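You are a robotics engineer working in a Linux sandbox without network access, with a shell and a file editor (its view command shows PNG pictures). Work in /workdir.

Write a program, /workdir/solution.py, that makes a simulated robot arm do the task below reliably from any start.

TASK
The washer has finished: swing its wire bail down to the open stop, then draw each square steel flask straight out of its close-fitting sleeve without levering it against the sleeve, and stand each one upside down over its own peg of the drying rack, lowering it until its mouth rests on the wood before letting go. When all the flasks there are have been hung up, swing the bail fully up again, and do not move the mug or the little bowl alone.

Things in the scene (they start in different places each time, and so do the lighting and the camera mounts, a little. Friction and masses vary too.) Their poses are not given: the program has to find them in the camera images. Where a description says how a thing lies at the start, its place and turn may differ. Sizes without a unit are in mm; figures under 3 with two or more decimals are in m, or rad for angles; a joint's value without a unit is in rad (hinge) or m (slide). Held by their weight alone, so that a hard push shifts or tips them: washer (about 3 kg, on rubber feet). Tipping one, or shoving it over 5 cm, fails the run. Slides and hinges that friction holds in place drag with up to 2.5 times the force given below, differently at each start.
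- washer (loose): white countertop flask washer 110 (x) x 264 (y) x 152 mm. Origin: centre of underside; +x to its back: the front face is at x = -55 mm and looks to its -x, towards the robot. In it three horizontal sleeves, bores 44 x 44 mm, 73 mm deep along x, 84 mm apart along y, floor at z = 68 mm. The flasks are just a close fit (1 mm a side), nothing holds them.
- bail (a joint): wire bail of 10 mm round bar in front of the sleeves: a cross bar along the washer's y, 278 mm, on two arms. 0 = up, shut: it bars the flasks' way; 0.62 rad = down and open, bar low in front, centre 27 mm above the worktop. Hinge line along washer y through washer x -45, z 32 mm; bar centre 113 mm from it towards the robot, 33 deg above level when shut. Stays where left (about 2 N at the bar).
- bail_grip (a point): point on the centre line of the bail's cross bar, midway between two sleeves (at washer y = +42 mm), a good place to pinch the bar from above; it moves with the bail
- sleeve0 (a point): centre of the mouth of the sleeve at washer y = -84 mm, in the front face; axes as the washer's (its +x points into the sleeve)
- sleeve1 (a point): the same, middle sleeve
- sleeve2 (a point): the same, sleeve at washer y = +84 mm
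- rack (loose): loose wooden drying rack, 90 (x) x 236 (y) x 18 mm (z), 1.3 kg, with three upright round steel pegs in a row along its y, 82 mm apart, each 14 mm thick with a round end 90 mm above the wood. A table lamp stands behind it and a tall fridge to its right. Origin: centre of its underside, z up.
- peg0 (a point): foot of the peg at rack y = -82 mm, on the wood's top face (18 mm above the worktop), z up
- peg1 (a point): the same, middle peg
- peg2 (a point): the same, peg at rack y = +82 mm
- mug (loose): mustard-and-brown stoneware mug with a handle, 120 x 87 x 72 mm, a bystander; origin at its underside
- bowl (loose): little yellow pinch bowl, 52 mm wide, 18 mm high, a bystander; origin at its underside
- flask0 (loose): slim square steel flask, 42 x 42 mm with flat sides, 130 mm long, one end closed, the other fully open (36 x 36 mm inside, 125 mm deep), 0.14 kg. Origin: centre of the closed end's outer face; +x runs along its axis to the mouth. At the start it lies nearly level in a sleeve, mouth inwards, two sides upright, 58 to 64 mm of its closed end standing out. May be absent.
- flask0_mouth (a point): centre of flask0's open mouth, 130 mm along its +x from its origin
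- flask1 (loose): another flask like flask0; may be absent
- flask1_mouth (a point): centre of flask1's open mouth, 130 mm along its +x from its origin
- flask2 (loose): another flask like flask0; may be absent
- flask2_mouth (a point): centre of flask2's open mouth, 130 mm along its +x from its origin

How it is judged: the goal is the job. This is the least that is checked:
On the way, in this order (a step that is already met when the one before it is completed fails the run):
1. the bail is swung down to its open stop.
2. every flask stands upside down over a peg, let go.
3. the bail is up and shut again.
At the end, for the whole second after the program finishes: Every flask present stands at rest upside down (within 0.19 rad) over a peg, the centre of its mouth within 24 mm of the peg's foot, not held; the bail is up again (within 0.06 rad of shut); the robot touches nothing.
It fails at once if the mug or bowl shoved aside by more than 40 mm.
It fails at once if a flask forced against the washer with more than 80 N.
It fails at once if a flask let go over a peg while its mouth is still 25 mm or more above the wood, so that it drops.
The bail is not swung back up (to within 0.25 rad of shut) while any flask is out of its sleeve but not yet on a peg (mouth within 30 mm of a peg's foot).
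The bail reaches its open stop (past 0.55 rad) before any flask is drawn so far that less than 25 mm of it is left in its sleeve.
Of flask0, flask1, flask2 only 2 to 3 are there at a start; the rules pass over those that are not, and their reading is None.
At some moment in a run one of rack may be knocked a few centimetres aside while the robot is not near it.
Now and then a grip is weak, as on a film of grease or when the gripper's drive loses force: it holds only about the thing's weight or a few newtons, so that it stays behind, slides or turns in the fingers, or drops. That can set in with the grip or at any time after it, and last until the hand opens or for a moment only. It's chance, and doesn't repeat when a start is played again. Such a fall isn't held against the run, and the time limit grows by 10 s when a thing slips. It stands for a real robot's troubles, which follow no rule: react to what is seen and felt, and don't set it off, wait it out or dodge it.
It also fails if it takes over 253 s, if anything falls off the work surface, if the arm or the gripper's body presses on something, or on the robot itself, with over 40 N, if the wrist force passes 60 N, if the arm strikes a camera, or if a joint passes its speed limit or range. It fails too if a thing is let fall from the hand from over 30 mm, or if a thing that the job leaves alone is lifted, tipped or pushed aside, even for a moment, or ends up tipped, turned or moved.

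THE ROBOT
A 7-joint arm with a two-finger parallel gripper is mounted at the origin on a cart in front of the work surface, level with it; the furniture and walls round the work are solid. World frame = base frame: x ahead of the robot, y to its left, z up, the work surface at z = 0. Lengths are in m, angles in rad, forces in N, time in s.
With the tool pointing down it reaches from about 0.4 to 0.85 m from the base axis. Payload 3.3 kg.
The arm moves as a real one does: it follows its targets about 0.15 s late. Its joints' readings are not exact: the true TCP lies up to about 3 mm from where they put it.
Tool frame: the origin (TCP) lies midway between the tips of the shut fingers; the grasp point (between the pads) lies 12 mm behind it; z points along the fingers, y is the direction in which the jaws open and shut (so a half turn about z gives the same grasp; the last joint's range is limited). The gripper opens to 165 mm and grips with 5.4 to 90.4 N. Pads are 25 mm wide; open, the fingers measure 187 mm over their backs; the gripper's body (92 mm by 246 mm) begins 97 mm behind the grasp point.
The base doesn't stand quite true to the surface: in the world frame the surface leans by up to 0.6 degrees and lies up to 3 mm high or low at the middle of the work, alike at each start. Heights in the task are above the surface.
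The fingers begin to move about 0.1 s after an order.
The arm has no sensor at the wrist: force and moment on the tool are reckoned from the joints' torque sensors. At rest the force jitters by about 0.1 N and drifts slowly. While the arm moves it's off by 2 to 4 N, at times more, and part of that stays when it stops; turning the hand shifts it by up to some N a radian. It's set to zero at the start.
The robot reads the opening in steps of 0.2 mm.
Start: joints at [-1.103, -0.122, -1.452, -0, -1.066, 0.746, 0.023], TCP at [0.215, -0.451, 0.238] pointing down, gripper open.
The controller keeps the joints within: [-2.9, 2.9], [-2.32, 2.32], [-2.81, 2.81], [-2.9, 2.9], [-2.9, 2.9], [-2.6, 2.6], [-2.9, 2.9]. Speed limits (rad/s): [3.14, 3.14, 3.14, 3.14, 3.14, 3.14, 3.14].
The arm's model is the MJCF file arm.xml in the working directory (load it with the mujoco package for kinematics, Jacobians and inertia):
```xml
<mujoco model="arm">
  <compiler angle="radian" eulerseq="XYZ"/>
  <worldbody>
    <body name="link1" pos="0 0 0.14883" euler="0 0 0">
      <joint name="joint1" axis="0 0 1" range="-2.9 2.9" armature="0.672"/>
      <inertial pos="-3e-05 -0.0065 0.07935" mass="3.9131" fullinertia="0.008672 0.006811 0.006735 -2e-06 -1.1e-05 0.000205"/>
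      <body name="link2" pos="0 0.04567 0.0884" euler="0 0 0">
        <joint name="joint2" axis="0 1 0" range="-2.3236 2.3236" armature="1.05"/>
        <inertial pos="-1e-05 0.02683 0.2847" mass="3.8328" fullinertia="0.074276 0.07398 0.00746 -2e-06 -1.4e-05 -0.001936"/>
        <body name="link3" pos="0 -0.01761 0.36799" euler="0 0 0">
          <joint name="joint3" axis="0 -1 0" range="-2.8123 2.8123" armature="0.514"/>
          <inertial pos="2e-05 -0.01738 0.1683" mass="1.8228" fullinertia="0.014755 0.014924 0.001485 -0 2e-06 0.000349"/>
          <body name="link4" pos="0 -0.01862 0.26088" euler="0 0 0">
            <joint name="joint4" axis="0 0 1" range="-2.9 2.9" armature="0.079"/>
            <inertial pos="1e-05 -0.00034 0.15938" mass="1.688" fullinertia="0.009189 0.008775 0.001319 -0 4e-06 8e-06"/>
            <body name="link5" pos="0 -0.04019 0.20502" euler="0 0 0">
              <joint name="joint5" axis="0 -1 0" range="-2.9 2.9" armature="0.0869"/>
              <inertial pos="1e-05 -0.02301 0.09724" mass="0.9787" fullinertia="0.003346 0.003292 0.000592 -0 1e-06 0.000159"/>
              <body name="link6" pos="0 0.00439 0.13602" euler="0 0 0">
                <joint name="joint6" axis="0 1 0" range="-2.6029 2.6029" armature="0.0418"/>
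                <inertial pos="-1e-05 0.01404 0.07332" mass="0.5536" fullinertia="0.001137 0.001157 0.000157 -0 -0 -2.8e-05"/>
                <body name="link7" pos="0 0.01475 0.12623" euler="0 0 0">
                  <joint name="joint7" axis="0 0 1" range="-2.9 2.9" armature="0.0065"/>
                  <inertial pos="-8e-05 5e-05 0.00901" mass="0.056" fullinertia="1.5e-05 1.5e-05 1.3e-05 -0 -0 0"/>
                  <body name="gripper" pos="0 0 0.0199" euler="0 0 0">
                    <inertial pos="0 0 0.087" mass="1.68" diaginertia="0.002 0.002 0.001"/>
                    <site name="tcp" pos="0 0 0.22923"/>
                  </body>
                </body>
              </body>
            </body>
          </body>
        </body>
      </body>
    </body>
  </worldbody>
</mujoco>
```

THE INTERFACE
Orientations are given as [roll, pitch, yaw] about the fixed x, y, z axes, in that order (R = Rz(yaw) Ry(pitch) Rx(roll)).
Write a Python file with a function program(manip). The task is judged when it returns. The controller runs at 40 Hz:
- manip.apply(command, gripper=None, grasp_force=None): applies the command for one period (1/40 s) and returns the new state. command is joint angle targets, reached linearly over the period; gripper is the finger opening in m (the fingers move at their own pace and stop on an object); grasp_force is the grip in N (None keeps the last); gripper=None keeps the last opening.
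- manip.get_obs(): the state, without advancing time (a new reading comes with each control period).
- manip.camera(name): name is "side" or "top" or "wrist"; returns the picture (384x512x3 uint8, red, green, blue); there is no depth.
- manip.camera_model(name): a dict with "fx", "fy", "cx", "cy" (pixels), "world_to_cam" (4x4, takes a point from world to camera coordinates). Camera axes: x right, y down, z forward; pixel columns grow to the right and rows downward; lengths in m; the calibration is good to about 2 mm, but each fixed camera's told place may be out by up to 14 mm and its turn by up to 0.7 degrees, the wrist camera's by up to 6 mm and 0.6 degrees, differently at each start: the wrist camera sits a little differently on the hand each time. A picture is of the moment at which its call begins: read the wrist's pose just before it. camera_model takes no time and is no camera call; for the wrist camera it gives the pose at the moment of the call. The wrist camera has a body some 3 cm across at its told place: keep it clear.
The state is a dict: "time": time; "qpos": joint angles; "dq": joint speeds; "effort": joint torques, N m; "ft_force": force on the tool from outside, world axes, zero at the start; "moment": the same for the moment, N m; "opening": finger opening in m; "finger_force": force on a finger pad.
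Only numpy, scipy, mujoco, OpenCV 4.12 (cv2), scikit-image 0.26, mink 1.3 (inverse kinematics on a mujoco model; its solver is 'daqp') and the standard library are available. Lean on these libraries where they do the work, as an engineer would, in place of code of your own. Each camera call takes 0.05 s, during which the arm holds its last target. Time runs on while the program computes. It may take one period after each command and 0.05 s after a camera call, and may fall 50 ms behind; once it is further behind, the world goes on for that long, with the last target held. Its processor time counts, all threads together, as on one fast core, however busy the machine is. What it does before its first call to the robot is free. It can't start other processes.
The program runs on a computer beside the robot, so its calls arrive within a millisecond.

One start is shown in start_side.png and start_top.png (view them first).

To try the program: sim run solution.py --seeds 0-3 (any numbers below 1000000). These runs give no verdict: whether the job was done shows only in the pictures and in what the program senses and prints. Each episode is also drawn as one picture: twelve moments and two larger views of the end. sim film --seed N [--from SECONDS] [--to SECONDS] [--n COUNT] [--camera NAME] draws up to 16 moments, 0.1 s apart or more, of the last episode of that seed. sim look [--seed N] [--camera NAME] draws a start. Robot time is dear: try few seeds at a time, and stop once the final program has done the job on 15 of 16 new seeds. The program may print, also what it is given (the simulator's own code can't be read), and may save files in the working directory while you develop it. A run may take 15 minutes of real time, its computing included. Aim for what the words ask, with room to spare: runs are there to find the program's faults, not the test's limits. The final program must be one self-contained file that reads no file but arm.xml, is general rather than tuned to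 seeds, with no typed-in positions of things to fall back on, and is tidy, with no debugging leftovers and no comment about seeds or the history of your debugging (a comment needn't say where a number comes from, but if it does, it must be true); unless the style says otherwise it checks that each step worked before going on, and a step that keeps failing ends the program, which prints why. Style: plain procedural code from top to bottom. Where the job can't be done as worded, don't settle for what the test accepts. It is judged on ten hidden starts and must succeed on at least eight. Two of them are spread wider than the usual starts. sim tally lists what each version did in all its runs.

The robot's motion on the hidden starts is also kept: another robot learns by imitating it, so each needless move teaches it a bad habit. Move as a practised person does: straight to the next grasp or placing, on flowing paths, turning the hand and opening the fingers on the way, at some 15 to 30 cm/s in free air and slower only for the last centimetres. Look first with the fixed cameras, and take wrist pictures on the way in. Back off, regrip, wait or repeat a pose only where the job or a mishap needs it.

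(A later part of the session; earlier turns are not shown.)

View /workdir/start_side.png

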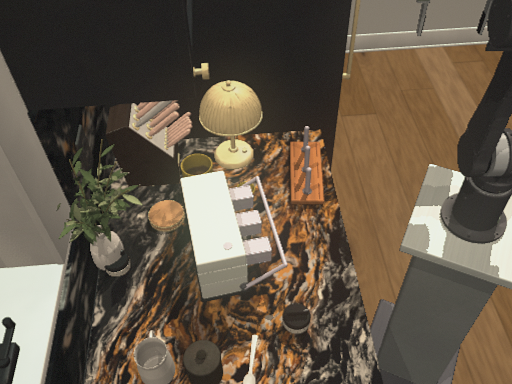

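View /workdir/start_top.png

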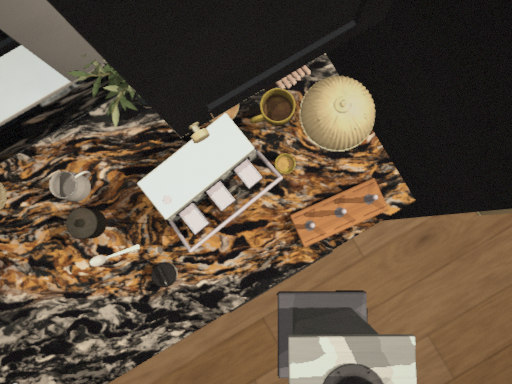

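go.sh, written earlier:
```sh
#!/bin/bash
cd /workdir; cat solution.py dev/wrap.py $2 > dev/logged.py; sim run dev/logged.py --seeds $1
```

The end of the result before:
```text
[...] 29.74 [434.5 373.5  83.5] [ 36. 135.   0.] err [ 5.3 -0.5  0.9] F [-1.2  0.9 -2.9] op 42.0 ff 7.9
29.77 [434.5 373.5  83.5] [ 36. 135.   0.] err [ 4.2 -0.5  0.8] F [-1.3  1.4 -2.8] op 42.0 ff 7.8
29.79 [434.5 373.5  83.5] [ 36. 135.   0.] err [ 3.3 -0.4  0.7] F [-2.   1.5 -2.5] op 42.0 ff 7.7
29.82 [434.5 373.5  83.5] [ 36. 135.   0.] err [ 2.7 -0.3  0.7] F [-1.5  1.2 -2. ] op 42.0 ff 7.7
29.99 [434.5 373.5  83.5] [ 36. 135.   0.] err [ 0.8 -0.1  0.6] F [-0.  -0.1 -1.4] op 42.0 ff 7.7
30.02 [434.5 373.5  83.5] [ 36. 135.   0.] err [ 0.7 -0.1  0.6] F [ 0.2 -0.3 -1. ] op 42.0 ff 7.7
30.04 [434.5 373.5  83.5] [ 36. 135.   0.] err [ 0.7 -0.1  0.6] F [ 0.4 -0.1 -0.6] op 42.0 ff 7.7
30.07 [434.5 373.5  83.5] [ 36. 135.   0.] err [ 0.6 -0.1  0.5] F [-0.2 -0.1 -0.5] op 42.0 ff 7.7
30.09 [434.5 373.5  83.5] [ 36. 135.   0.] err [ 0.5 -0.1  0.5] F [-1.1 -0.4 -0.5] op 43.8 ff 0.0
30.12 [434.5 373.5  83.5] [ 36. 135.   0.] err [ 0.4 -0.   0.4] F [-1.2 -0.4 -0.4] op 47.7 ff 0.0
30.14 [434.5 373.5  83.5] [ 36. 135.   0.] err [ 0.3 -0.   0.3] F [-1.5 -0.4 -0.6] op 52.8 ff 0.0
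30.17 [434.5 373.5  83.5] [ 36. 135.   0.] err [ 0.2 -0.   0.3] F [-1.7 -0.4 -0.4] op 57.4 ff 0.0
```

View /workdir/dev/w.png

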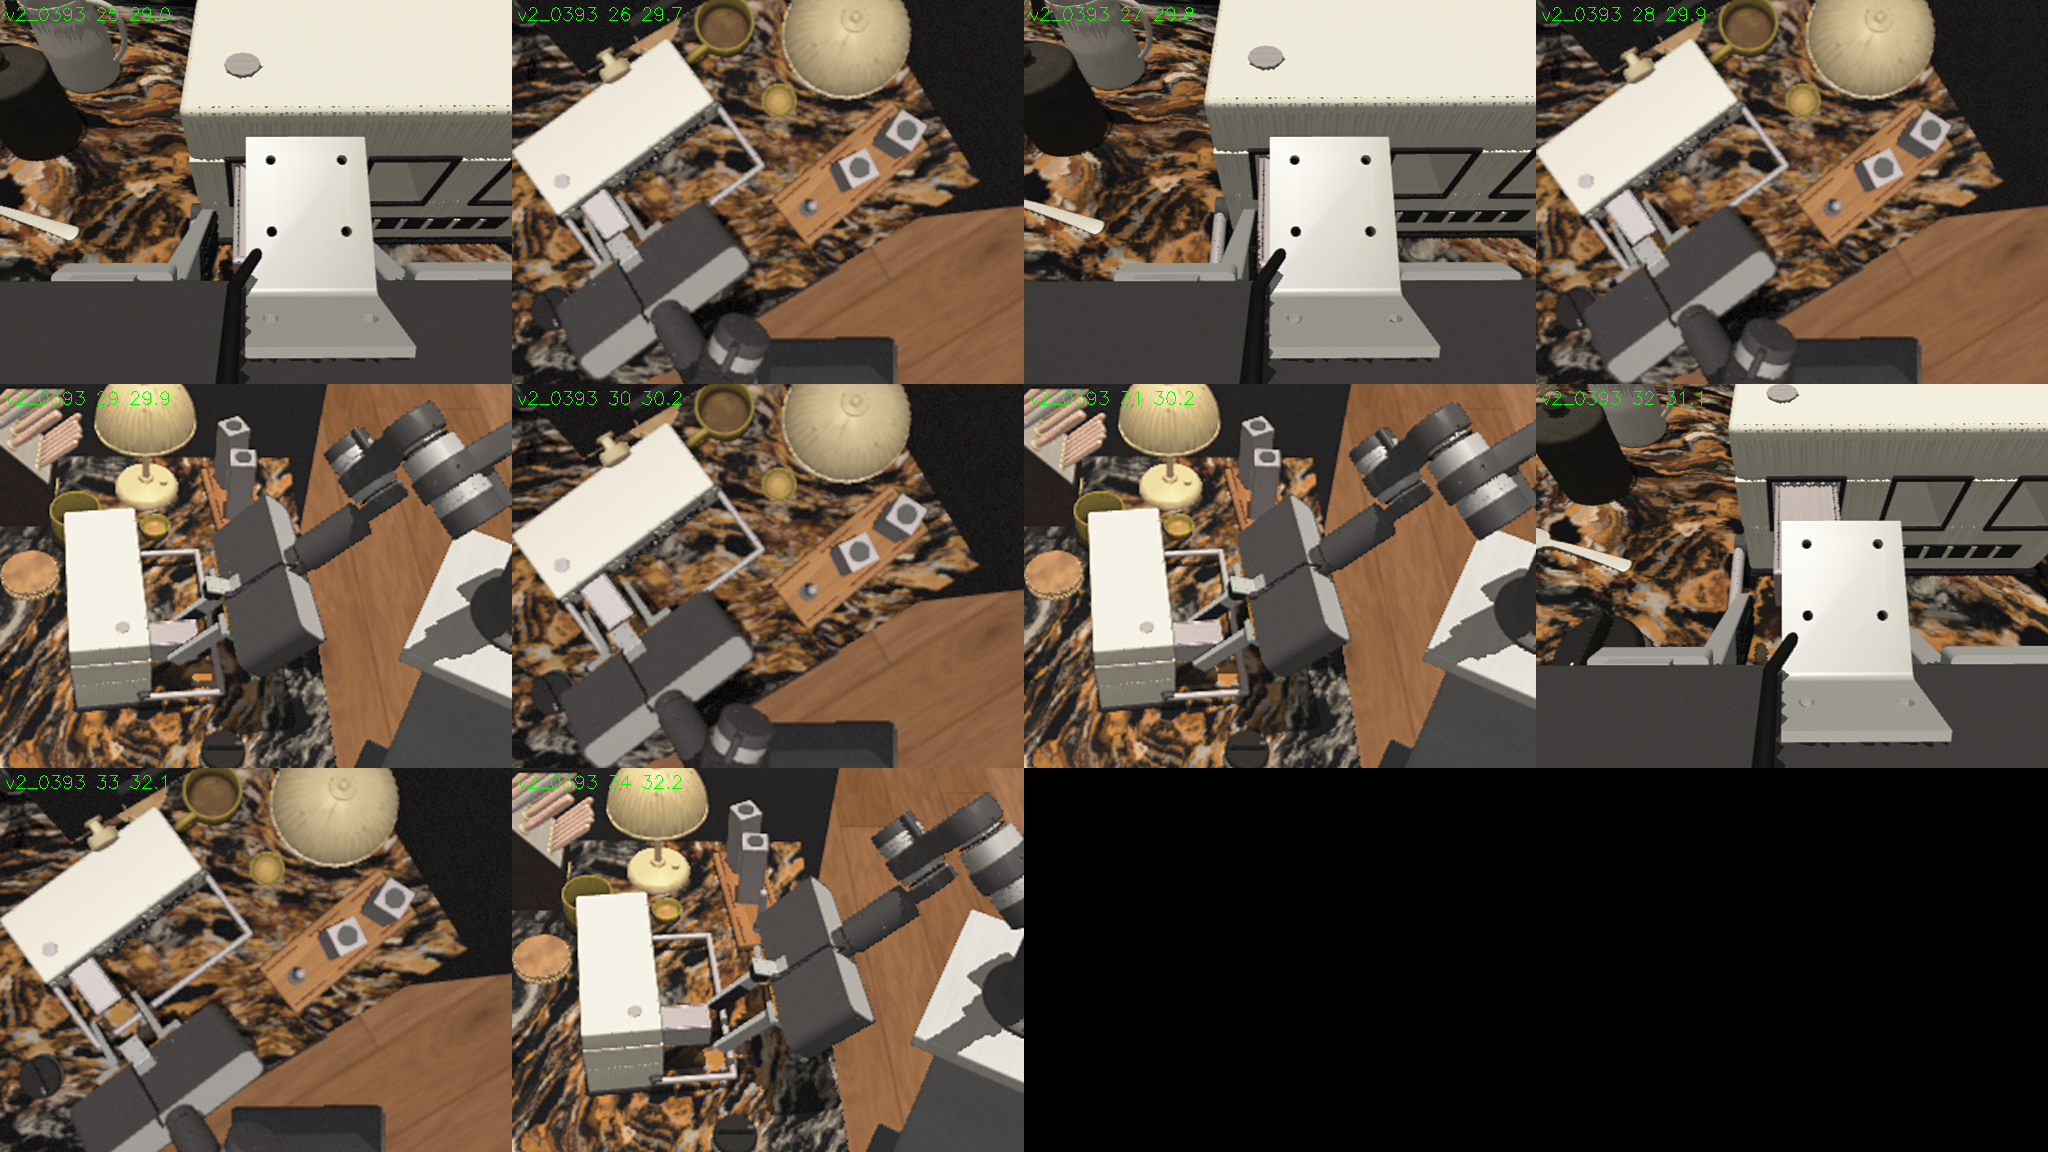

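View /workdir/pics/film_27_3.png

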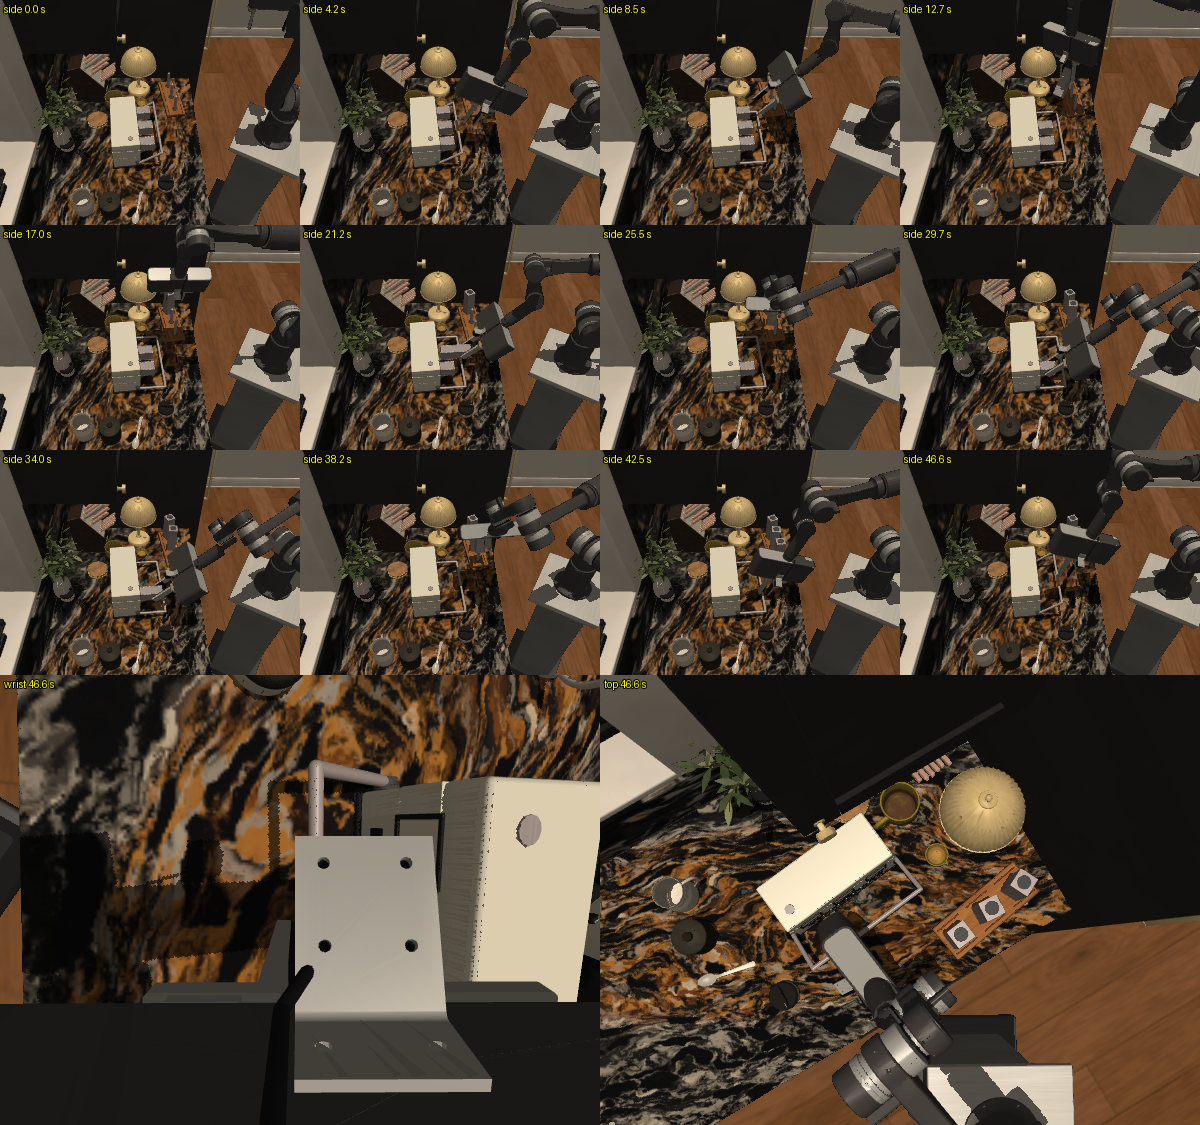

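```bash
cd /workdir && cat > /tmp/e.py <<'E'
import sys;sys.path.insert(0,'/workdir/dev');from ed import *
P='/workdir/solution.py'
setfn(P,'in_sleeve','''
def droop(end):
    """How far a flask sags within its sleeve's 2 mm of play, its closed end at washer x = `end`."""
    return 0.002 / max(end + FLASK_LENGTH - SLEEVE_FRONT, 0.012)


def in_sleeve(s, sleeve, end=FLASK_END_X):
    height = SLEEVE_Z - droop(end) * (SLEEVE_FRONT - end)
    return s.pose["washer"] @ frame((end, SLEEVE_Y[sleeve], height), (0, -droop(end), 0))
''')
setfn(P,'search_sleeves','''
def search_sleeves(s, sights):
    """Best fit of a flask in a free sleeve, drawn out no further than can be seen: score, sleeve, closed end's x."""
    ends, fits = np.arange(-0.18, -0.105, 0.002), []
    for sleeve in {0, 1, 2} - set(s.sleeves):
        scores = flask_fit(s, sights, np.array([in_sleeve(s, sleeve, end) for end in ends]))
        best = np.argmax(scores + 6 * ends)
        fits.append((scores[best], sleeve, ends[best]))
    return max(fits)
''')
setfn(P,'draw_pose','''
def draw_pose(s, sleeve, grip, end):
    return gripping(in_sleeve(s, sleeve, end)[:3, 3], heading(s.pose["washer"]), -droop(end), grip)


def drawn_back(s, pose, distance):
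    return pose - np.r_[distance * s.pose["washer"][:3, 0], 0, 0, 0]
''')
rep(P,"crowding(s, [draw_pose(s, sleeve, grip, end) for end in np.linspace(FLASK_END_X, DRAWN_END_X, 3)])","crowding(s, [drawn_back(s, draw_pose(s, sleeve, grip, FLASK_END_X), way) for way in (0, 0.04, 0.08)])")
rep(P,"DRAWN_END_X = SLEEVE_FRONT - FLASK_LENGTH - 0.012\n","")
setfn(P,'draw_flask','''
def sleeve_depth(s):
    """How far the held flask's mouth reaches into its sleeve."""
    flask = np.linalg.inv(s.pose["washer"]) @ hand_frame(s.hand) @ held_frame(s.grip)
    return moved(flask, (FLASK_LENGTH, 0, 0))[0] - SLEEVE_FRONT


def draw_flask(s, sleeve, peg):
    """Grip a flask and draw it straight out of its sleeve. False if it is not in the hand afterwards."""
    end = s.sleeves[sleeve]
    grip = choose_grip(s, sleeve, peg)

    def goal():
        return draw_pose(s, sleeve, grip, end)

    if np.linalg.norm((goal() - s.hand) * METRIC) > 0.06:
        points = clear_route(s, departure(s), [backed(goal(), 0.1), goal()])
        if not approach(s, points, FLASK_OPENING, goal, [(0.055, lambda: track_washer(s))]):
            return False
        settle(s, 0.003)
        track_washer(s)
    move(s, [goal()])
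    del s.sleeves[sleeve]
    if not close_on(s, FLASK_WIDTH, FLASK_FORCE):
        return False
    s.grip = grip
    for _ in range(3):
        drawn = move(s, [drawn_back(s, s.hand, sleeve_depth(s) + 0.012)], speed=0.08, departure=0.03)
        if holding(s) and drawn:
            track_rack(s, [take_picture(s, "top")])
            if not grip_kept(s, take_picture(s, "wrist")):
                measure_grip(s)
        if not holding(s) or sleeve_depth(s) < -0.004:
            break
        if sleeve_depth(s) > 0.015:
            s.sleeves[sleeve] = SLEEVE_FRONT + sleeve_depth(s) - FLASK_LENGTH
            return False
    return holding(s)
''')
rep(P,'''    let_go(s, FLASK_OPENING)
    for cameras in''','''    for cameras in''')
rep(P,'"""Open the hand and find the missing flask:','"""Find the missing flask:')
rep(P,'''            find_flask(s)
''','''            let_go(s, FLASK_OPENING)
            if len(s.sleeves) + len(s.pegs) < count:
                find_flask(s)
''')
rep(P,'''    """See with all cameras how the flask sits in the fingers. True if it has slid or turned."""''','''    """See with all cameras how the flask sits in the fingers."""''')
rep(P,'''    _, grip = climb(score, np.r_[[s.grip], near, slid, far], [0.005, 0.004, 0.08], 4)
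    mouths = (held_frame([grip, s.grip]) @ [FLASK_LENGTH, 0, 0, 1])[:, :3]
    s.grip = grip
    return np.linalg.norm(mouths[0] - mouths[1]) > 0.008
''','''    _, s.grip = climb(score, np.r_[[s.grip], near, slid, far], [0.005, 0.004, 0.08], 4)
''')
E
python /tmp/e.py; cat > dev/t17.py <<'E'
from show import *
for i,d in enumerate(ds):
    s=S.start(Fake(startpics(d)));S.survey(s);S.arrange(s,S.BAIL_OPENING);S.put(s,'bail',None);o=''
    for y in (.042,.09,0,-.042):
        o+=' |'
        for lean in (10,16,22,28):
            c,g=S.crowding(s,[S.bail_pose(s,a,y,np.radians(lean)) for a in (0,.3,.62)]);o+=' %3.0f(%3.0f)'%(c.sum(),g.min()*1000)
    print(i,list(s.sleeves),o)
E
python dev/t17.py
```

```text
0 [0, 2]  |  29( -1)  16(  8)  16(  7)  18(  5) |  47( -4)  35( -4)  35( -4)  37( -4) |  21( -1)   8(  9)   7(  7)   9(  5) |  29( -1)  16(  8)  16(  7)  18(  5)
1 [0, 1, 2]  |  38( -1)  25(  8)  25(  7)  27(  5) |  46( -4)  35( -4)  34( -4)  36( -4) |  83( -7)  83(-10)  95(-11) 104(-11) |  73( -7)  73(-10)  78( -9)  89( -9)
2 [0, 1, 2]  |  37( -1)  25(  8)  25(  6)  27(  4) |  47( -4)  36( -4)  36( -4)  38( -4) |  47( -4)  36( -4)  35( -4)  37( -4) |  37( -1)  25(  8)  24(  6)  27(  4)
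3 [0, 1]  |  28( -1)  16(  8)  15(  8)  16(  6) |  21( -1)   8( 10)   6(  8)   8(  6) |  46( -4)  34( -4)  34( -4)  35( -4) |  36( -1)  23(  8)  23(  8)  25(  6)
4 [0, 2]  |  30( -1)  17(  8)  17(  6)  19(  4) |  47( -4)  36( -4)  36( -4)  38( -4) |  22( -1)   9(  8)   8(  6)  11(  4) |  29( -1)  17(  8)  16(  6)  19(  4)
5 [0, 1, 2]  |  37( -1)  24(  8)  24(  7)  26(  5) |  47( -4)  35( -4)  35( -4)  37( -4) |  47( -4)  35( -4)  35( -4)  37( -4) |  37( -1)  24(  8)  24(  7)  26(  5)
6 [0, 1, 2]  |  37( -1)  24(  8)  23(  7)  25(  5) |  47( -4)  35( -4)  34( -4)  36( -4) |  47( -4)  35( -4)  34( -4)  36( -4) |  37( -1)  24(  8)  23(  7)  25(  5)
7 [0, 1, 2]  |  37( -1)  24(  8)  23(  7)  25(  5) |  46( -4)  35( -4)  34( -4)  36( -4) |  46( -4)  35( -4)  34( -4)  36( -4) |  37( -1)  24(  8)  23(  7)  25(  5)
8 [0, 1]  |  29( -1)  16(  8)  15(  7)  17(  5) |  21( -1)   8(  9)   7(  7)   9(  5) |  46( -4)  35( -4)  34( -4)  36( -4) |  37( -1)  24(  8)  23(  7)  25(  5)
9 [0, 1, 2]  |  37( -1)  24(  8)  24(  6)  26(  4) |  47( -4)  35( -4)  35( -4)  37( -4) |  47( -4)  35( -4)  35( -4)  37( -4) |  37( -1)  24(  8)  24(  7)  26(  5)
10 [0, 1]  |  29( -1)  16(  8)  15(  7)  17(  5) |  21( -1)   8(  9)   7(  7)   9(  5) |  46( -4)  35( -4)  34( -4)  36( -4) |  37( -1)  24(  8)  23(  7)  26(  5)
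11 [0, 1, 2]  |  37( -1)  24(  8)  24(  7)  26(  5) |  46( -4)  35( -4)  35( -4)  36( -4) |  46( -4)  35( -4)  34( -4)  36( -4) |  36( -1)  24(  8)  23(  7)  26(  5)
12 [0, 2]  |  30( -1)  18(  7)  17(  5)  19(  3) |  47( -4)  36( -4)  36( -4)  39( -4) |  22( -1)  10(  8)   9(  5)  11(  3) |  66(-10)  54(-10)  54(-10)  58(-10)
13 [0, 1]  |  41( -1)  41( -5)  42( -5)  47( -5) |  20( -1)   8( 10)   6(  8)   8(  6) |  58( -4)  61( -6)  68( -9)  73( -9) |  51( -1)  55( -8)  56( -8)  64( -8)
14 [0, 1, 2]  |  36( -1)  24(  8)  23(  7)  25(  5) |  46( -4)  34( -4)  34( -4)  36( -4) |  46( -4)  34( -4)  34( -4)  36( -4) |  36( -1)  24(  8)  23(  8)  25(  6)
15 [0, 2]  |  29( -1)  16(  8)  15(  7)  17(  5) |  46( -4)  35( -4)  34( -4)  36( -4) |  21( -1)   8(  9)   7(  7)   9(  5) |  29( -1)  16(  8)  15(  7)  17(  5)
```

```bash
cd /workdir && cat > /tmp/e.py <<'E'
import sys;sys.path.insert(0,'/workdir/dev');from ed import *
P='/workdir/solution.py'
setfn(P,'choose_pinch','''
def choose_pinch(s):
    """Where along the bar, and how far leaning, the hand has most room for the whole swing."""
    arrange(s, BAIL_OPENING)
    put(s, "bail", None)

    def cost(pinch):
        near, gaps = crowding(s, [bail_pose(s, angle, *pinch) for angle in (0, 0.3, BAIL_OPEN)])
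        return near.sum() + 1e4 * max(0.002 - gaps.min(), 0) + 100 * abs(pinch[0] - BAIL_GRIP_Y)

    return min(product(BAIL_GRIP_Y + 0.007 * np.arange(-12, 9), np.radians([22, 28, 16])), key=cost)
''')
rep(P,"BAIL_ARM, BAIL_HALF, BAIL_RADIUS = 0.113, 0.138, 0.005","BAIL_ARM, BAIL_HALF, BAIL_RADIUS, BAIL_GRIP_Y = 0.113, 0.138, 0.005, 0.042")
rep(P,"bail_pose(s, 0, 0.042, 0.4)","bail_pose(s, 0, BAIL_GRIP_Y, 0.4)")
rep(P,'''            poses = timed(arc, speed=0.12, arrival=0.03)
            if follow(s, poses[:-14], lambda: not holding(s, 2 * BAIL_RADIUS)):
                press(s, [*poses[-14:], *[poses[-1]] * 6], unit(arc[-1, :3] - arc[-2, :3]), 4.0, 2 * BAIL_RADIUS)
''','''            poses, onward = timed(arc, speed=0.12, arrival=0.03), unit(arc[-1, :3] - arc[-2, :3])
            if not press(s, poses[:-14], onward, BUMP, 2 * BAIL_RADIUS):
                press(s, [*poses[-14:], *[poses[-1]] * 6], onward, 4.0, 2 * BAIL_RADIUS)
''')
rep(P,'''        head, looks = [s.hand, backed(s.hand, 0.05)], ()
''','''        track_rack(s, [take_picture(s, name) for name in ("top", "side")])
        head, looks = [s.hand, backed(s.hand, 0.05)], ()
''')
E
python /tmp/e.py; python dev/dry2.py 1 12 13 14 | sed 's/np.float64//g'
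cat > dev/fault.py <<'E'
# _FAULTS: (function, call number, delay, duration, kind)
def _fault(r, g, f):
    t=r.s.obs['time']
    for i,(fn,n,delay,dur,kind) in enumerate(_FAULTS):
        if fn in r.stack and r.calls[fn]==n and g==0 and r.s.obs['finger_force']>8: r.mem.setdefault(i,t)
        if i in r.mem and r.mem[i]+delay<=t<r.mem[i]+delay+dur:
            if g!=0: r.mem[i]=-1e3; continue
            if ('p',i) not in r.mem: r.mem['p',i]=r.s.obs['opening']; print('%5.1f FAULT'%t,kind)
            if kind=='weak': f=5.4
            elif kind=='drop': g=r.mem['p',i]+.003
            else: g=r.mem['p',i]+kind
    return g,f
E
cat > /tmp/f1.py <<'E'
_TAG='a';_FAULTS=[('hang_flask',1,.6,99,'weak'),('hang_flask',2,.9,.15,'drop'),('hang_flask',3,.35,.8,'drop')]
E
dev/go.sh 4 "dev/fault.py /tmp/f1.py" 2>&1 | sed 's/np.float64//g'
```

```text
1 Done T36.9 v 1.7 j7 -2.2 0.1 gap 0.002 (18.9, ('rack3', 'hand6')) err 0.0000 elbow 0.46 u 0.53 ['p0 t45 h135', 'p1 t45 h135', 'p2 t45 h145']
12 Done T28.8 v 2.2 j7 -1.8 0.5 gap 0.001 (6.1, ('world0', 'hand5')) err 0.0000 elbow 0.46 u 0.54 ['p0 t45 h121', 'p2 t45 h141']
13 Done T28.6 v 1.5 j7 -1.8 0.1 gap 0.003 (6.1, ('world0', 'hand5')) err 0.0000 elbow 0.46 u 0.53 ['p0 t37 h122', 'p1 t61 h142']
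14 Done T41.5 v 2.4 j7 -1.9 1.6 gap 0.002 (6.0, ('world0', 'hand5')) err 0.0001 elbow 0.46 u 0.55 ['p2 t45 h139', 'p1 t45 h-121', 'p0 t45 h-121']
seed 4: ran (59.97 s, 0.67 s of it while the program computed)
  peaks (forces smoothed over 0.04 s; joint_speed as a share of its limit): {'wrist_N': 16.17, 'joint_speed': 0.64}
  printed:
      0.1 #3 survey [0, 1, 2] washer [0.474 0.33 ] 23 rack [0.504 0.038] 9
      2.6 #4   track_rack ['wrist'] True [ 3.7 -3.3 -1.1] 0.2
      4.2 #6   track_washer [ 3.1 -2.1  1.8] 0.0
      6.7 #8 swing_bail 0.620
     11.2 #12 draw_flask (0, 0) True [30.  -4.3 45.8]
     11.8 FAULT weak
     11.9 #12  move STOPPED op 42.0 ff 5.4
     16.5 #17  lower_flask True [ 1.3 -0.3  2.8] [30.  -4.9 46.1] turn 136
     22.6 #22 draw_flask (1, 1) True [30.  -1.3 44. ]
     23.4 FAULT drop
     23.6 #22  move STOPPED op 42.9 ff 0.0
     23.8 #22 hang_flask False
     24.2 #24  search_sleeves 0.31 0 -0.180
     24.2 #24  search_pegs -0.54 1 0.26
     24.2 #24  search_worktop 2.04 (array([0.35 , 0.164, 0.066]), array([ 0.715,  0.601, -0.357]))
     26.0 #27  search_sleeves 0.60 0 -0.176
     26.0 #27  search_pegs -0.73 1 0.26
     26.0 #27  search_worktop 2.78 (array([0.35 , 0.164, 0.066]), array([ 0.712,  0.607, -0.355]))
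     26.0 #27 find_flask {2: -0.116} [0] (array([0.35 , 0.164, 0.066]), array([ 0.712,  0.607, -0.355]))
     26.0 #27  plan_pick 8.3 [0.373 0.182 0.058 0.669 2.705 0.   ] [0.03  0.003 0.772] None
     29.2 #30  measure_grip None [29.6  1.9 44.4]
     29.2 #30 pick_up True
     29.6 FAULT drop
     29.7 #30  move STOPPED op 43.4 ff 0.0
     29.9 #32  grip_kept False [29.6  1.9 44.4]
     30.1 #35  measure_grip None [ 14.9   0.6 -23.6]
     30.6 #35  move STOPPED op 34.6 ff 0.0
     30.7 #35 hang_flask False
     31.2 #37  search_sleeves -0.44 0 -0.106
     31.2 #37  search_pegs -0.52 1 0.26
     31.2 #37  search_worktop 1.33 (array([0.453, 0.015, 0.021]), array([-0.804,  0.594,  0.008]))
     32.5 #40  search_sleeves -0.64 0 -0.106
     32.5 #40  search_pegs -0.72 1 0.26
     32.5 #40  search_worktop 2.36 (array([0.348, 0.092, 0.022]), array([ 0.805, -0.594, -0.015]))
     32.5 #40 find_flask {2: -0.116} [0] (array([0.348, 0.092, 0.022]), array([ 0.805, -0.594, -0.015]))
     32.5 #40  plan_pick 18.1 [ 0.372  0.075  0.025 -0.635  2.269  0.   ] [0.03  0.003 0.683] None
     36.4 #43  measure_grip None [28.2  2.1 39.2]
     36.4 #43 pick_up True
     41.3 #46  lower_flask True [ 0.1 -0.1  0.9] [28.2  1.5 39.6] turn 114
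     41.5 #47  flask_fit 0.07
     46.8 #49  move STOPPED op 41.8 ff 18.0
     47.4 #51 draw_flask (2, 2) True [30.   0.2 35.1]
     52.3 #54  lower_flask True [0.3 0.1 2.7] [30.   0.2 35.1] turn 124
     52.5 #55  flask_fit 0.05
     57.8 #58 swing_bail -0.010
    Done: every flask is on a peg and the bail is shut.
    T 58.5 F 21 dq 2.02 dips 11.9 46.8 stalls 24.2:0.21 25.9:0.35 32.4:0.41
    dev/data/v2_8484a.pkl
seed 4 drawn, picture: /workdir/pics/film_28_4.png
1 run
```

```bash
cd /workdir && python dev/pick.py v2_8484a:23.9:26.1 v2_8484a:29:32.6 && sim film --seed 4 --from 23 --to 42 --n 16 --camera side; python dev/show.py v2_8484a 46.3 48 2
```

View /workdir/dev/w.png

View /workdir/pics/film_28_4.png

```text
picture: /workdir/pics/part_2_4.png
46.32 [357.1 363.   82.1] [ 24. 125.   0.] err [ 8.7  0.4 -0.2] F [ 5.6 -2.6 -0.1] op 41.8 ff 45.0
46.37 [353.5 361.5  82.1] [ 24. 125.   0.] err [10.   0.2 -0.1] F [ 5.6 -2.7 -1.2] op 41.8 ff 45.0
46.42 [349.8 359.9  82. ] [ 24. 125.   0.] err [10.7  0.1 -0.1] F [ 5.3 -3.1 -2.3] op 41.8 ff 45.0
46.47 [346.2 358.3  82. ] [ 24. 125.   0.] err [11.1  0.1 -0.1] F [ 5.8 -1.4 -2.9] op 41.8 ff 45.0
46.52 [342.5 356.7  82. ] [ 24. 125.   0.] err [11.2  0.2 -0.1] F [ 5.1 -1.7 -2.8] op 41.8 ff 45.0
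46.57 [338.9 355.1  81.9] [ 24. 125.   0.] err [11.3  0.3 -0. ] F [ 6.  -3.9 -2.4] op 41.8 ff 45.0
46.62 [335.2 353.5  81.9] [ 24. 125.   0.] err [11.4  0.4 -0. ] F [ 5.  -1.4 -2.1] op 41.8 ff 45.0
46.67 [331.6 351.9  81.8] [ 24. 125.   0.] err [11.4  0.5 -0. ] F [ 6.5 -2.5 -1.1] op 41.8 ff 45.0
46.72 [327.9 350.3  81.8] [ 24. 125.   0.] err [11.4  0.6 -0. ] F [ 7.1 -2.2 -0.3] op 41.8 ff 45.0
46.77 [324.3 348.7  81.8] [ 24. 125.   0.] err [11.4  0.6 -0. ] F [ 6.6 -0.4 -2.2] op 41.8 ff 45.0
46.82 [320.6 347.1  81.7] [ 24. 125.   0.] err [11.4  0.7  0. ] F [ 6.5 -2.8  0.3] op 41.8 ff 33.7
46.87 [318.4 346.2  81.7] [ 24. 125.   0.] err [10.   0.7  0.2] F [ 6.4 -2.  -0.8] op 42.0 ff 14.5
46.92 [317.5 345.8  81.7] [ 24. 125.   0.] err [7.2 0.8 0.3] F [ 5.  -0.6 -1.8] op 42.0 ff 13.2
46.97 [315.7 345.   81.7] [ 24. 125.   0.] err [6.1 1.  0.4] F [ 5.8 -5.3 -2.1] op 42.0 ff 13.0
47.02 [313.3 343.9  81.6] [ 24. 125.   0.] err [6.4 0.9 0.6] F [ 6.5 -4.1 -2.4] op 42.0 ff 13.0
47.07 [310.1 342.6  81.6] [ 24. 125.   0.] err [7.7 0.7 0.6] F [ 5.2 -3.8 -2.4] op 42.0 ff 13.0
47.12 [306.7 341.1  81.6] [ 24. 125.   0.] err [ 9.3 -0.   0.6] F [ 4.  -3.7 -2. ] op 42.0 ff 13.0
47.17 [303.8 339.8  81.5] [ 24. 125.   0.] err [ 9.6 -0.6  0.6] F [ 5.4 -3.1 -0.3] op 42.0 ff 13.0
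47.22 [301.4 338.7  81.5] [ 24. 125.   0.] err [ 9.  -0.5  0.4] F [ 4.7 -2.8 -2.4] op 42.0 ff 13.0
47.27 [299.1 337.7  81.5] [ 24. 125.   0.] err [ 8.4 -0.3  0.3] F [ 4.5 -2.7 -1.4] op 42.0 ff 13.0
47.32 [296.8 336.7  81.4] [ 24. 125.   0.] err [ 7.9 -0.1  0.2] F [ 4.5 -3.1 -1.8] op 42.0 ff 13.0
47.37 [295.3 336.1  81.4] [ 24. 125.   0.] err [6.7 0.  0.3] F [ 4.  -2.6 -0.7] op 42.0 ff 13.0
47.52 [294.7 335.8  82.1] [ 24. 125.   0.] err [ 1.   2.  -0.8] F [ 2.8 -3.2 -1.4] op 41.8 ff 45.0
47.57 [294.4 335.7  83.6] [ 24. 126.   0.] err [ 0.6  1.5 -2.2] F [ 4.3 -1.6 -1.9] op 41.8 ff 45.0
47.62 [293.8 335.5  87.3] [ 24. 126.   0.] err [ 0.9  0.4 -5.8] F [ 6.2 -0.8 -1.6] op 41.8 ff 45.0
47.67 [292.8 335.1  92.8] [ 24. 126.   0.] err [  1.3  -0.9 -10.9] F [ 4.4 -2.4 -4.4] op 41.8 ff 45.0
47.72 [291.6 334.6 100.3] [ 24. 127.   0.] err [  2.   -1.3 -16. ] F [ 4.  -1.7 -5.2] op 41.8 ff 45.0
47.77 [290.  334.  109.6] [ 24. 128.   0.] err [  2.8  -1.3 -21.2] F [ 4.2 -3.5 -4.2] op 41.8 ff 45.0
47.82 [288.4 333.3 119.1] [ 24. 128.   0.] err [  3.4  -1.2 -24.9] F [ 5.2 -2.1 -4.9] op 41.8 ff 45.0
47.87 [287.6 331.9 127.3] [ 24. 129.   0.] err [  3.4  -0.2 -25.7] F [ 5.4 -1.4 -3. ] op 41.8 ff 45.0
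47.92 [287.4 329.5 135.4] [ 25. 131.   0.] err [  3.3   2.  -25.7] F [ 5.2  0.2 -3.9] op 41.8 ff 45.0
47.97 [288.  326.  143.2] [ 26. 132.   0.] err [  2.9   5.  -25.8] F [ 6.1 -3.3 -3.1] op 41.8 ff 45.0
```

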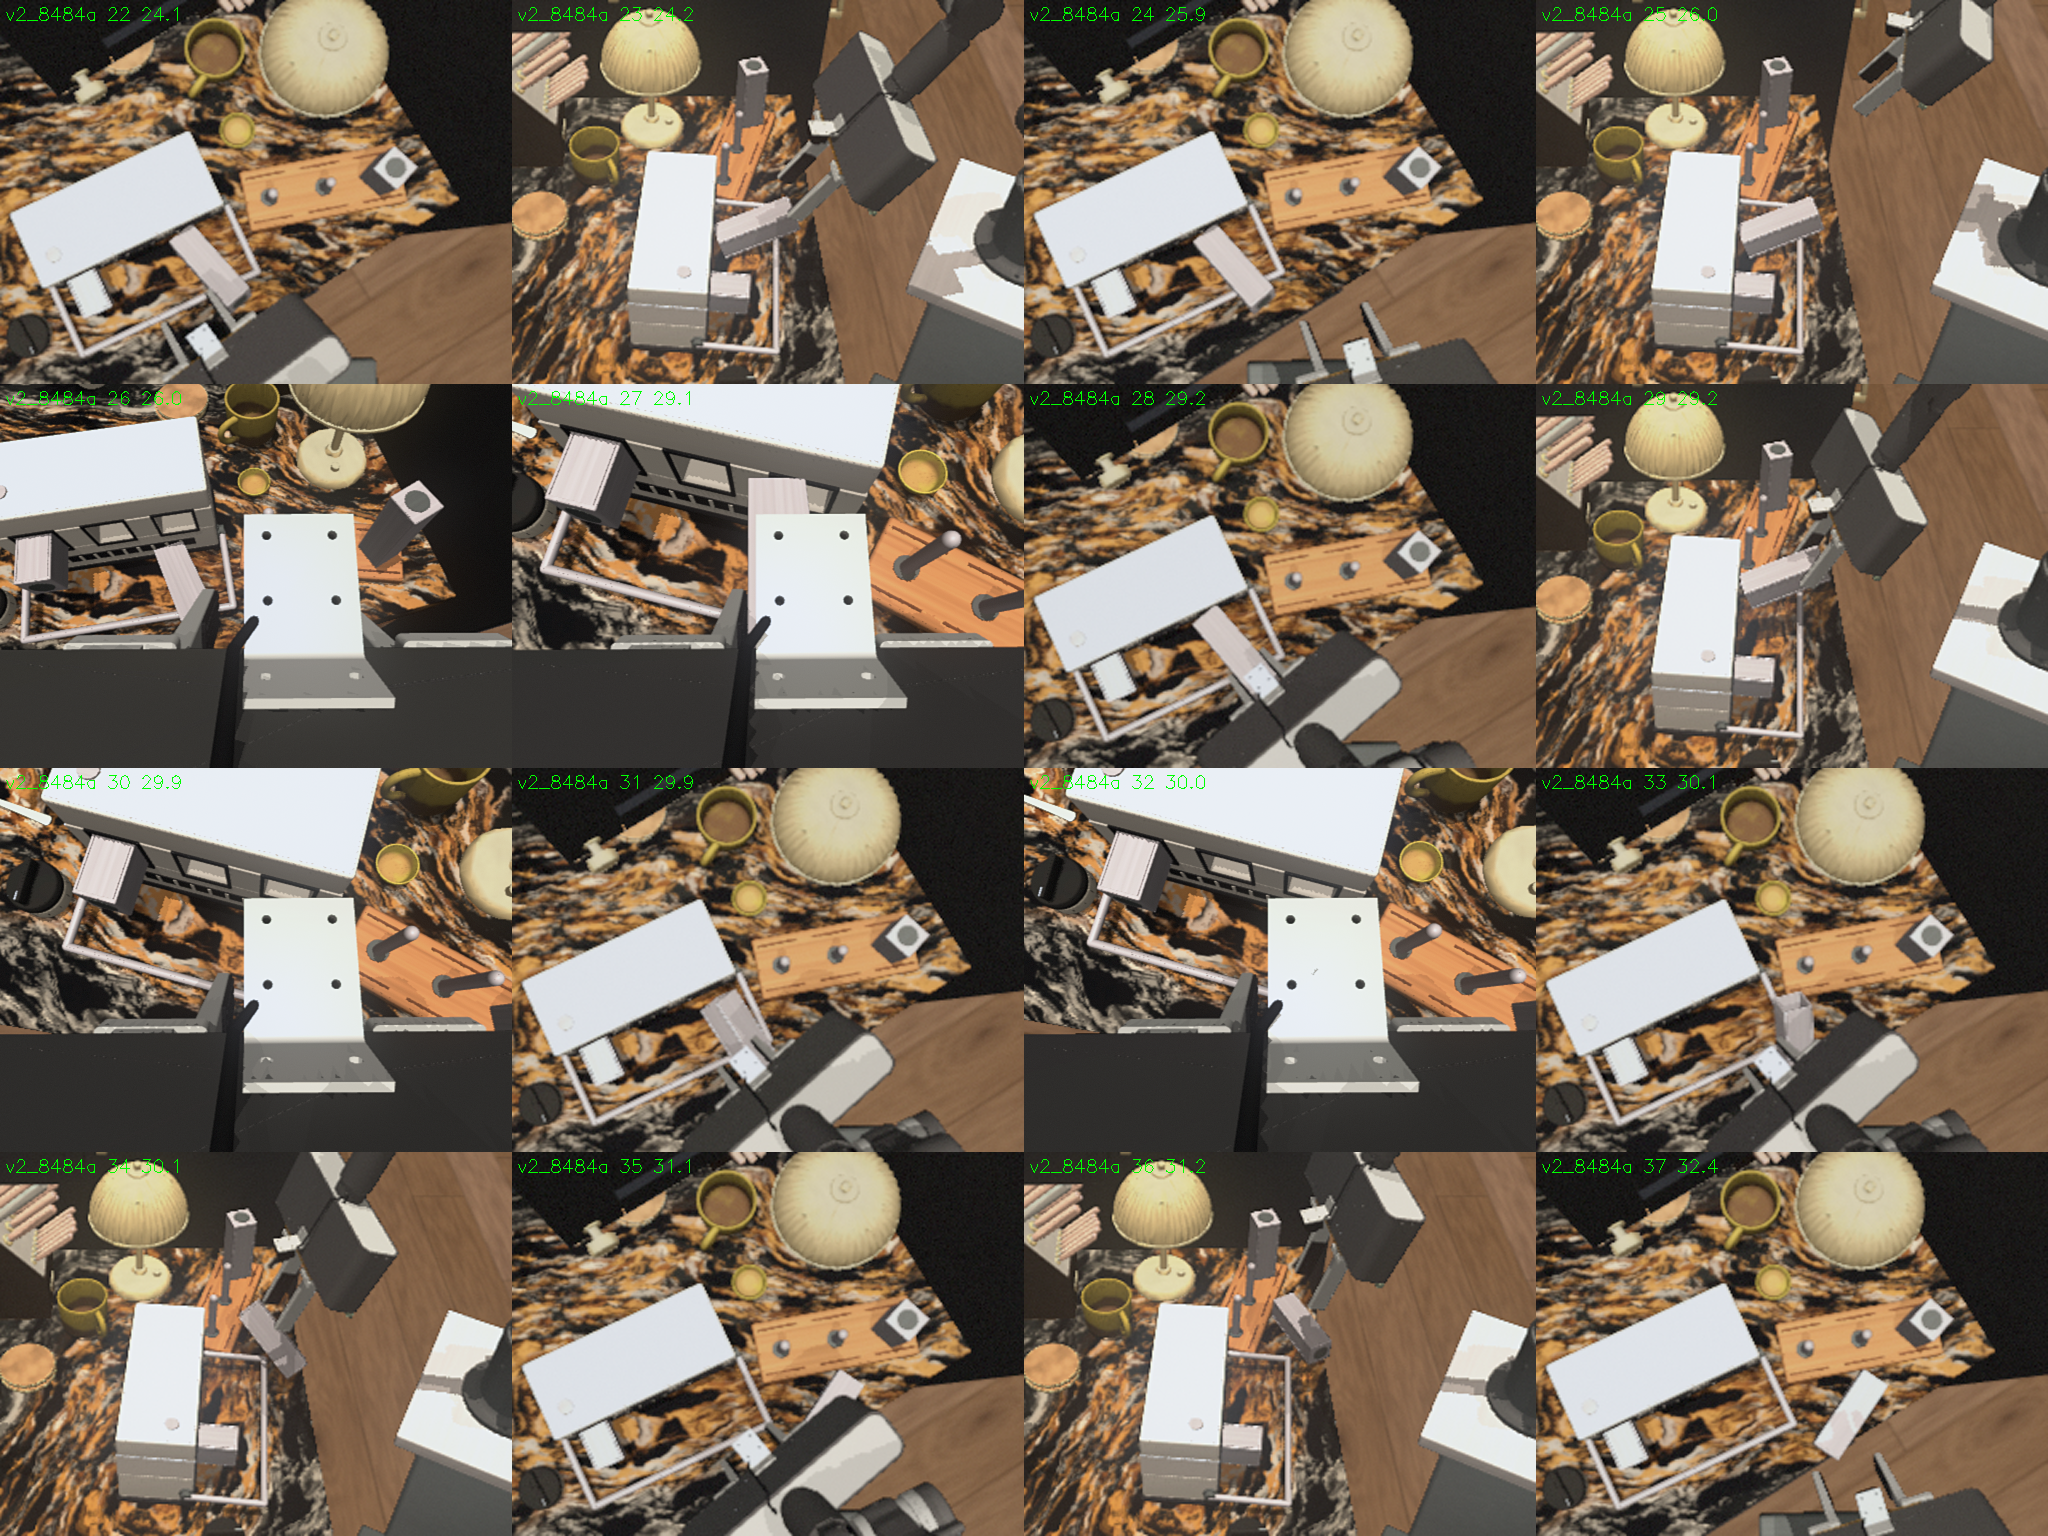

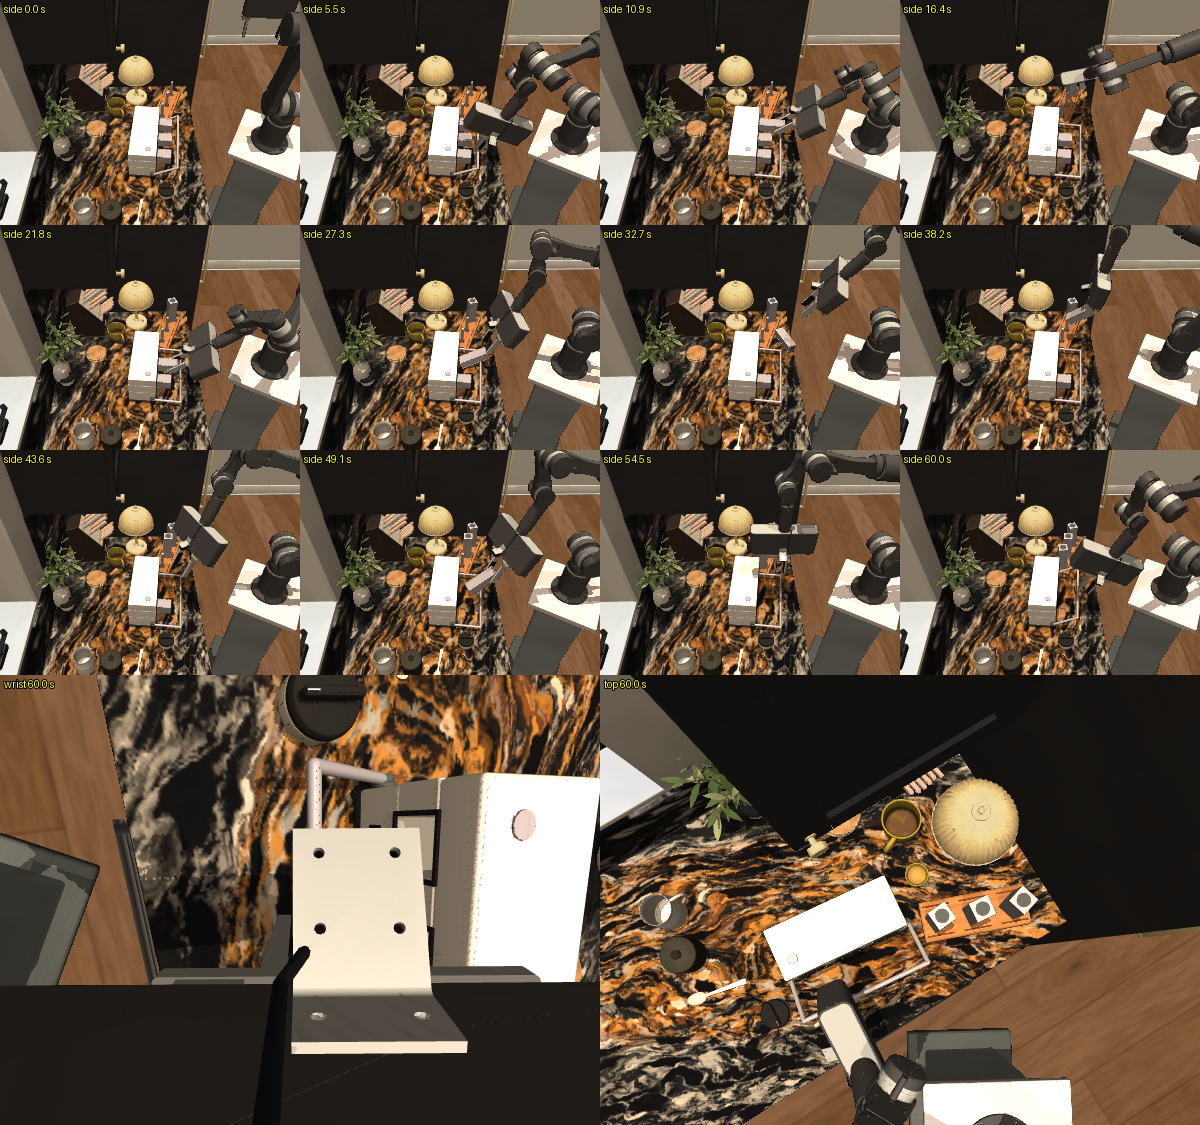

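```bash
cd /workdir && cat > /tmp/e.py <<'E'
import sys;sys.path.insert(0,'/workdir/dev');from ed import *
P='/workdir/solution.py'
setfn(P,'trouble','''
def trouble(s):
    """Whether the hand has bumped into something or lost its flask, or (told once a grip) the grip has gone weak."""
    if s.grip is not None and s.firm and s.obs["finger_force"] < 0.75 * s.force:
        s.firm = False
        return True
    return (s.grip is not None and not holding(s)) or np.linalg.norm(jolt(s)) > BUMP
''')
rep(P,"**pace), trouble(s))","**pace), lambda: trouble(s))")
rep(P,"poses[:count], trouble(s))","poses[:count], lambda: trouble(s))")
rep(P,"s.opening, s.force, seen = 0.0, force, []","s.opening, s.force, s.firm, seen = 0.0, force, True, []")
rep(P,"bail=0.0, sleeves={}, pegs={}, grip=None, loose=None)","bail=0.0, sleeves={}, pegs={}, grip=None, firm=False, loose=None)")
rep(P,'''    """Waypoints from `head` to `tail`, over a rise between them if that is worth its length."""
    middle, options = (head[-1] + tail[0]) / 2, []
    inward = np.r_[-unit(middle[:2]), 0, 0, 0, 0]
''','''    """Waypoints from `head` to `tail`, over a rise between them if that is worth its length.

    Only an empty hand may also swerve towards the robot, where the worktop ends.
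    """
    middle, options = (head[-1] + tail[0]) / 2, []
    inward = np.r_[-unit(middle[:2]), 0, 0, 0, 0] * (grip is None)
''')
E
python /tmp/e.py
cat > /tmp/f1.py <<'E'
_TAG='a';_FAULTS=[('hang_flask',1,.7,99,-.0002),('lower_flask',2,.55,.3,'drop')]
E
dev/go.sh 5 "dev/fault.py /tmp/f1.py" 2>&1 | sed 's/np.float64//g'
cat > /tmp/f1.py <<'E'
_TAG='a';_FAULTS=[('draw_flask',1,.75,.15,'drop'),('hang_flask',2,2.2,.3,'drop'),('hang_flask',4,.5,.06,.0003)]
E
dev/go.sh 6 "dev/fault.py /tmp/f1.py" 2>&1 | sed 's/np.float64//g'
```

```text
seed 5: ran (33.32 s, 0.17 s of it while the program computed)
  peaks (forces smoothed over 0.04 s; joint_speed as a share of its limit): {'wrist_N': 17.66, 'joint_speed': 0.47}
  printed:
      0.1 #3 survey [0, 2] washer [0.527 0.409] 47 rack [0.51  0.092] -11
      6.8 #8 swing_bail 0.635
     11.3 #12 draw_flask (0, 0) True [30. -3. 45.]
     12.0 FAULT -0.0002
     12.2 #12  move STOPPED op 42.0 ff 20.4
     12.5 #14  track_rack ['wrist', 'top'] False [0. 0. 0.] -0.0
     16.0 #17  lower_flask True [-0.1 -0.7 -0.8] [30. -3. 45.] turn 117
     21.5 #21  track_rack ['top'] True [37.2 -1.9  0.1] -0.7
     21.5 #22 draw_flask (2, 1) True [30.  -3.4 37.3]
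     25.1 FAULT drop
     25.7 #28   measure_grip None [17.  -9.2 36.3]
     25.7 #28  lower_flask True [ 0.6 -0.   5.2] [17.  -9.2 36.3] turn 137
     31.2 #32 swing_bail -0.010
    Done: every flask is on a peg and the bail is shut.
    T 31.9 F 24 dq 1.48 dips stalls
    dev/data/v2_0388a.pkl
seed 5 drawn, picture: /workdir/pics/film_29_5.png
1 run
seed 6: ran (73.21 s, 0.33 s of it while the program computed)
  peaks (forces smoothed over 0.04 s; joint_speed as a share of its limit): {'wrist_N': 16.6, 'joint_speed': 0.64}
  printed:
      0.1 #3 survey [0, 1, 2] washer [0.533 0.311] 19 rack [0.471 0.017] 38
      2.5 #4   track_rack ['wrist'] True [-6.5 -1.5 -1.6] 0.1
      6.6 #8 swing_bail 0.650
     10.6 FAULT drop
     10.7 #10  move STOPPED op 42.9 ff 0.0
     11.3 #11  track_rack ['top'] True [17.6 21.6  0.1] 0.0
     11.3 #12 draw_flask (0, 0) True [30.  -5.3 46.4]
     16.0 #18   measure_grip None [20.4 -1.3 48. ]
     16.0 #18  lower_flask True [ 6.9 -4.1  1.3] [20.4 -1.3 48. ] turn 139
     22.0 #23 draw_flask (1, 1) True [30.  -3.2 45.1]
     24.2 FAULT drop
     24.3 #23  move STOPPED op 42.9 ff 0.0
     24.6 #25  grip_kept False [30.  -3.2 45.1]
     24.7 #28  measure_grip None [-7.1 -7.8 52.8]
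     24.8 #28  move STOPPED op 28.5 ff 0.0
     24.8 #28 hang_flask False
     25.2 #30  search_sleeves -0.09 0 -0.110
     25.2 #30  search_pegs 0.12 2 1.05
     25.2 #30  search_worktop 0.84 (array([0.448, 0.05 , 0.129]), array([ 0.154,  0.515, -0.843]))
     27.3 #33  search_sleeves -0.43 0 -0.106
     27.3 #33  search_pegs 0.22 2 1.05
     27.3 #33  search_worktop 1.50 (array([0.449, 0.038, 0.114]), array([ 0.09 ,  0.832, -0.547]))
     27.3 #33 find_flask {2: -0.116} [0] (array([0.449, 0.038, 0.114]), array([ 0.09 ,  0.832, -0.547]))
     27.3 #33  plan_pick 6.8 [0.447 0.065 0.099 1.661 2.923 0.   ] [0.03  0.002 0.765] None
     31.3 #36  measure_grip None [34.6 -6.1 42.8]
     31.3 #36 pick_up True
     34.4 #39  lower_flask True [ 0.7 -0.1  1.4] [34.6 -5.9 42.7] turn 115
     40.1 #44 draw_flask (2, 2) True [30.  -3.4 45.3]
     40.6 FAULT 0.0003
     44.6 #50   measure_grip None [28.  -5.5 44. ]
     44.6 #50  lower_flask False [ 0.5 -1.4 11. ] [28.  -5.5 44. ] turn 128
     45.0 #50  move STOPPED op 41.8 ff 45.0
     47.7 #56   measure_grip None [29.3 -6.7 44.1]
     47.7 #56  lower_flask False [-0.9  0.6 12.4] [29.3 -6.7 44.1] turn 128
     48.1 #56  move STOPPED op 41.8 ff 45.0
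     50.7 #62   measure_grip None [29.5 -6.4 44.7]
     50.7 #62  lower_flask False [-0.7  0.4 12.8] [29.5 -6.4 44.7] turn 128
     51.0 #62  move STOPPED op 41.8 ff 45.0
     53.6 #68   measure_grip None [29.  -6.2 44.7]
     53.6 #68  lower_flask False [-0.7  0.4 12. ] [29.  -6.2 44.7] turn 128
     54.0 #68  move STOPPED op 41.8 ff 45.0
     56.6 #74   measure_grip None [28.9 -5.7 44.8]
     56.6 #74  lower_flask False [-0.5  0.2 12.4] [28.9 -5.7 44.8] turn 128
     56.9 #74  move STOPPED op 41.8 ff 45.0
     59.5 #80   measure_grip None [23.1 -3.8 43.4]
     59.5 #80  lower_flask True [ 3.2 -4.3  6.5] [23.1 -3.8 43.4] turn 128
     59.8 #81  flask_fit -0.00
     64.7 #84 swing_bail 0.080
     64.7 #86 track_rack ['top', 'side'] True [4.5 0.  0. ] -4.2
     67.0 #89 swing_bail 0.065
     69.3 #94 swing_bail 0.050
     71.7 #99 swing_bail 0.035
    Stopped: the bail stays at 0.03 rad instead of 0.00.
    T 71.7 F 25 dq 2.00 dips 30.2 stalls 27.2:0.37
    dev/data/v2_7727a.pkl
seed 6 drawn, picture: /workdir/pics/film_30_6.png
1 run
```

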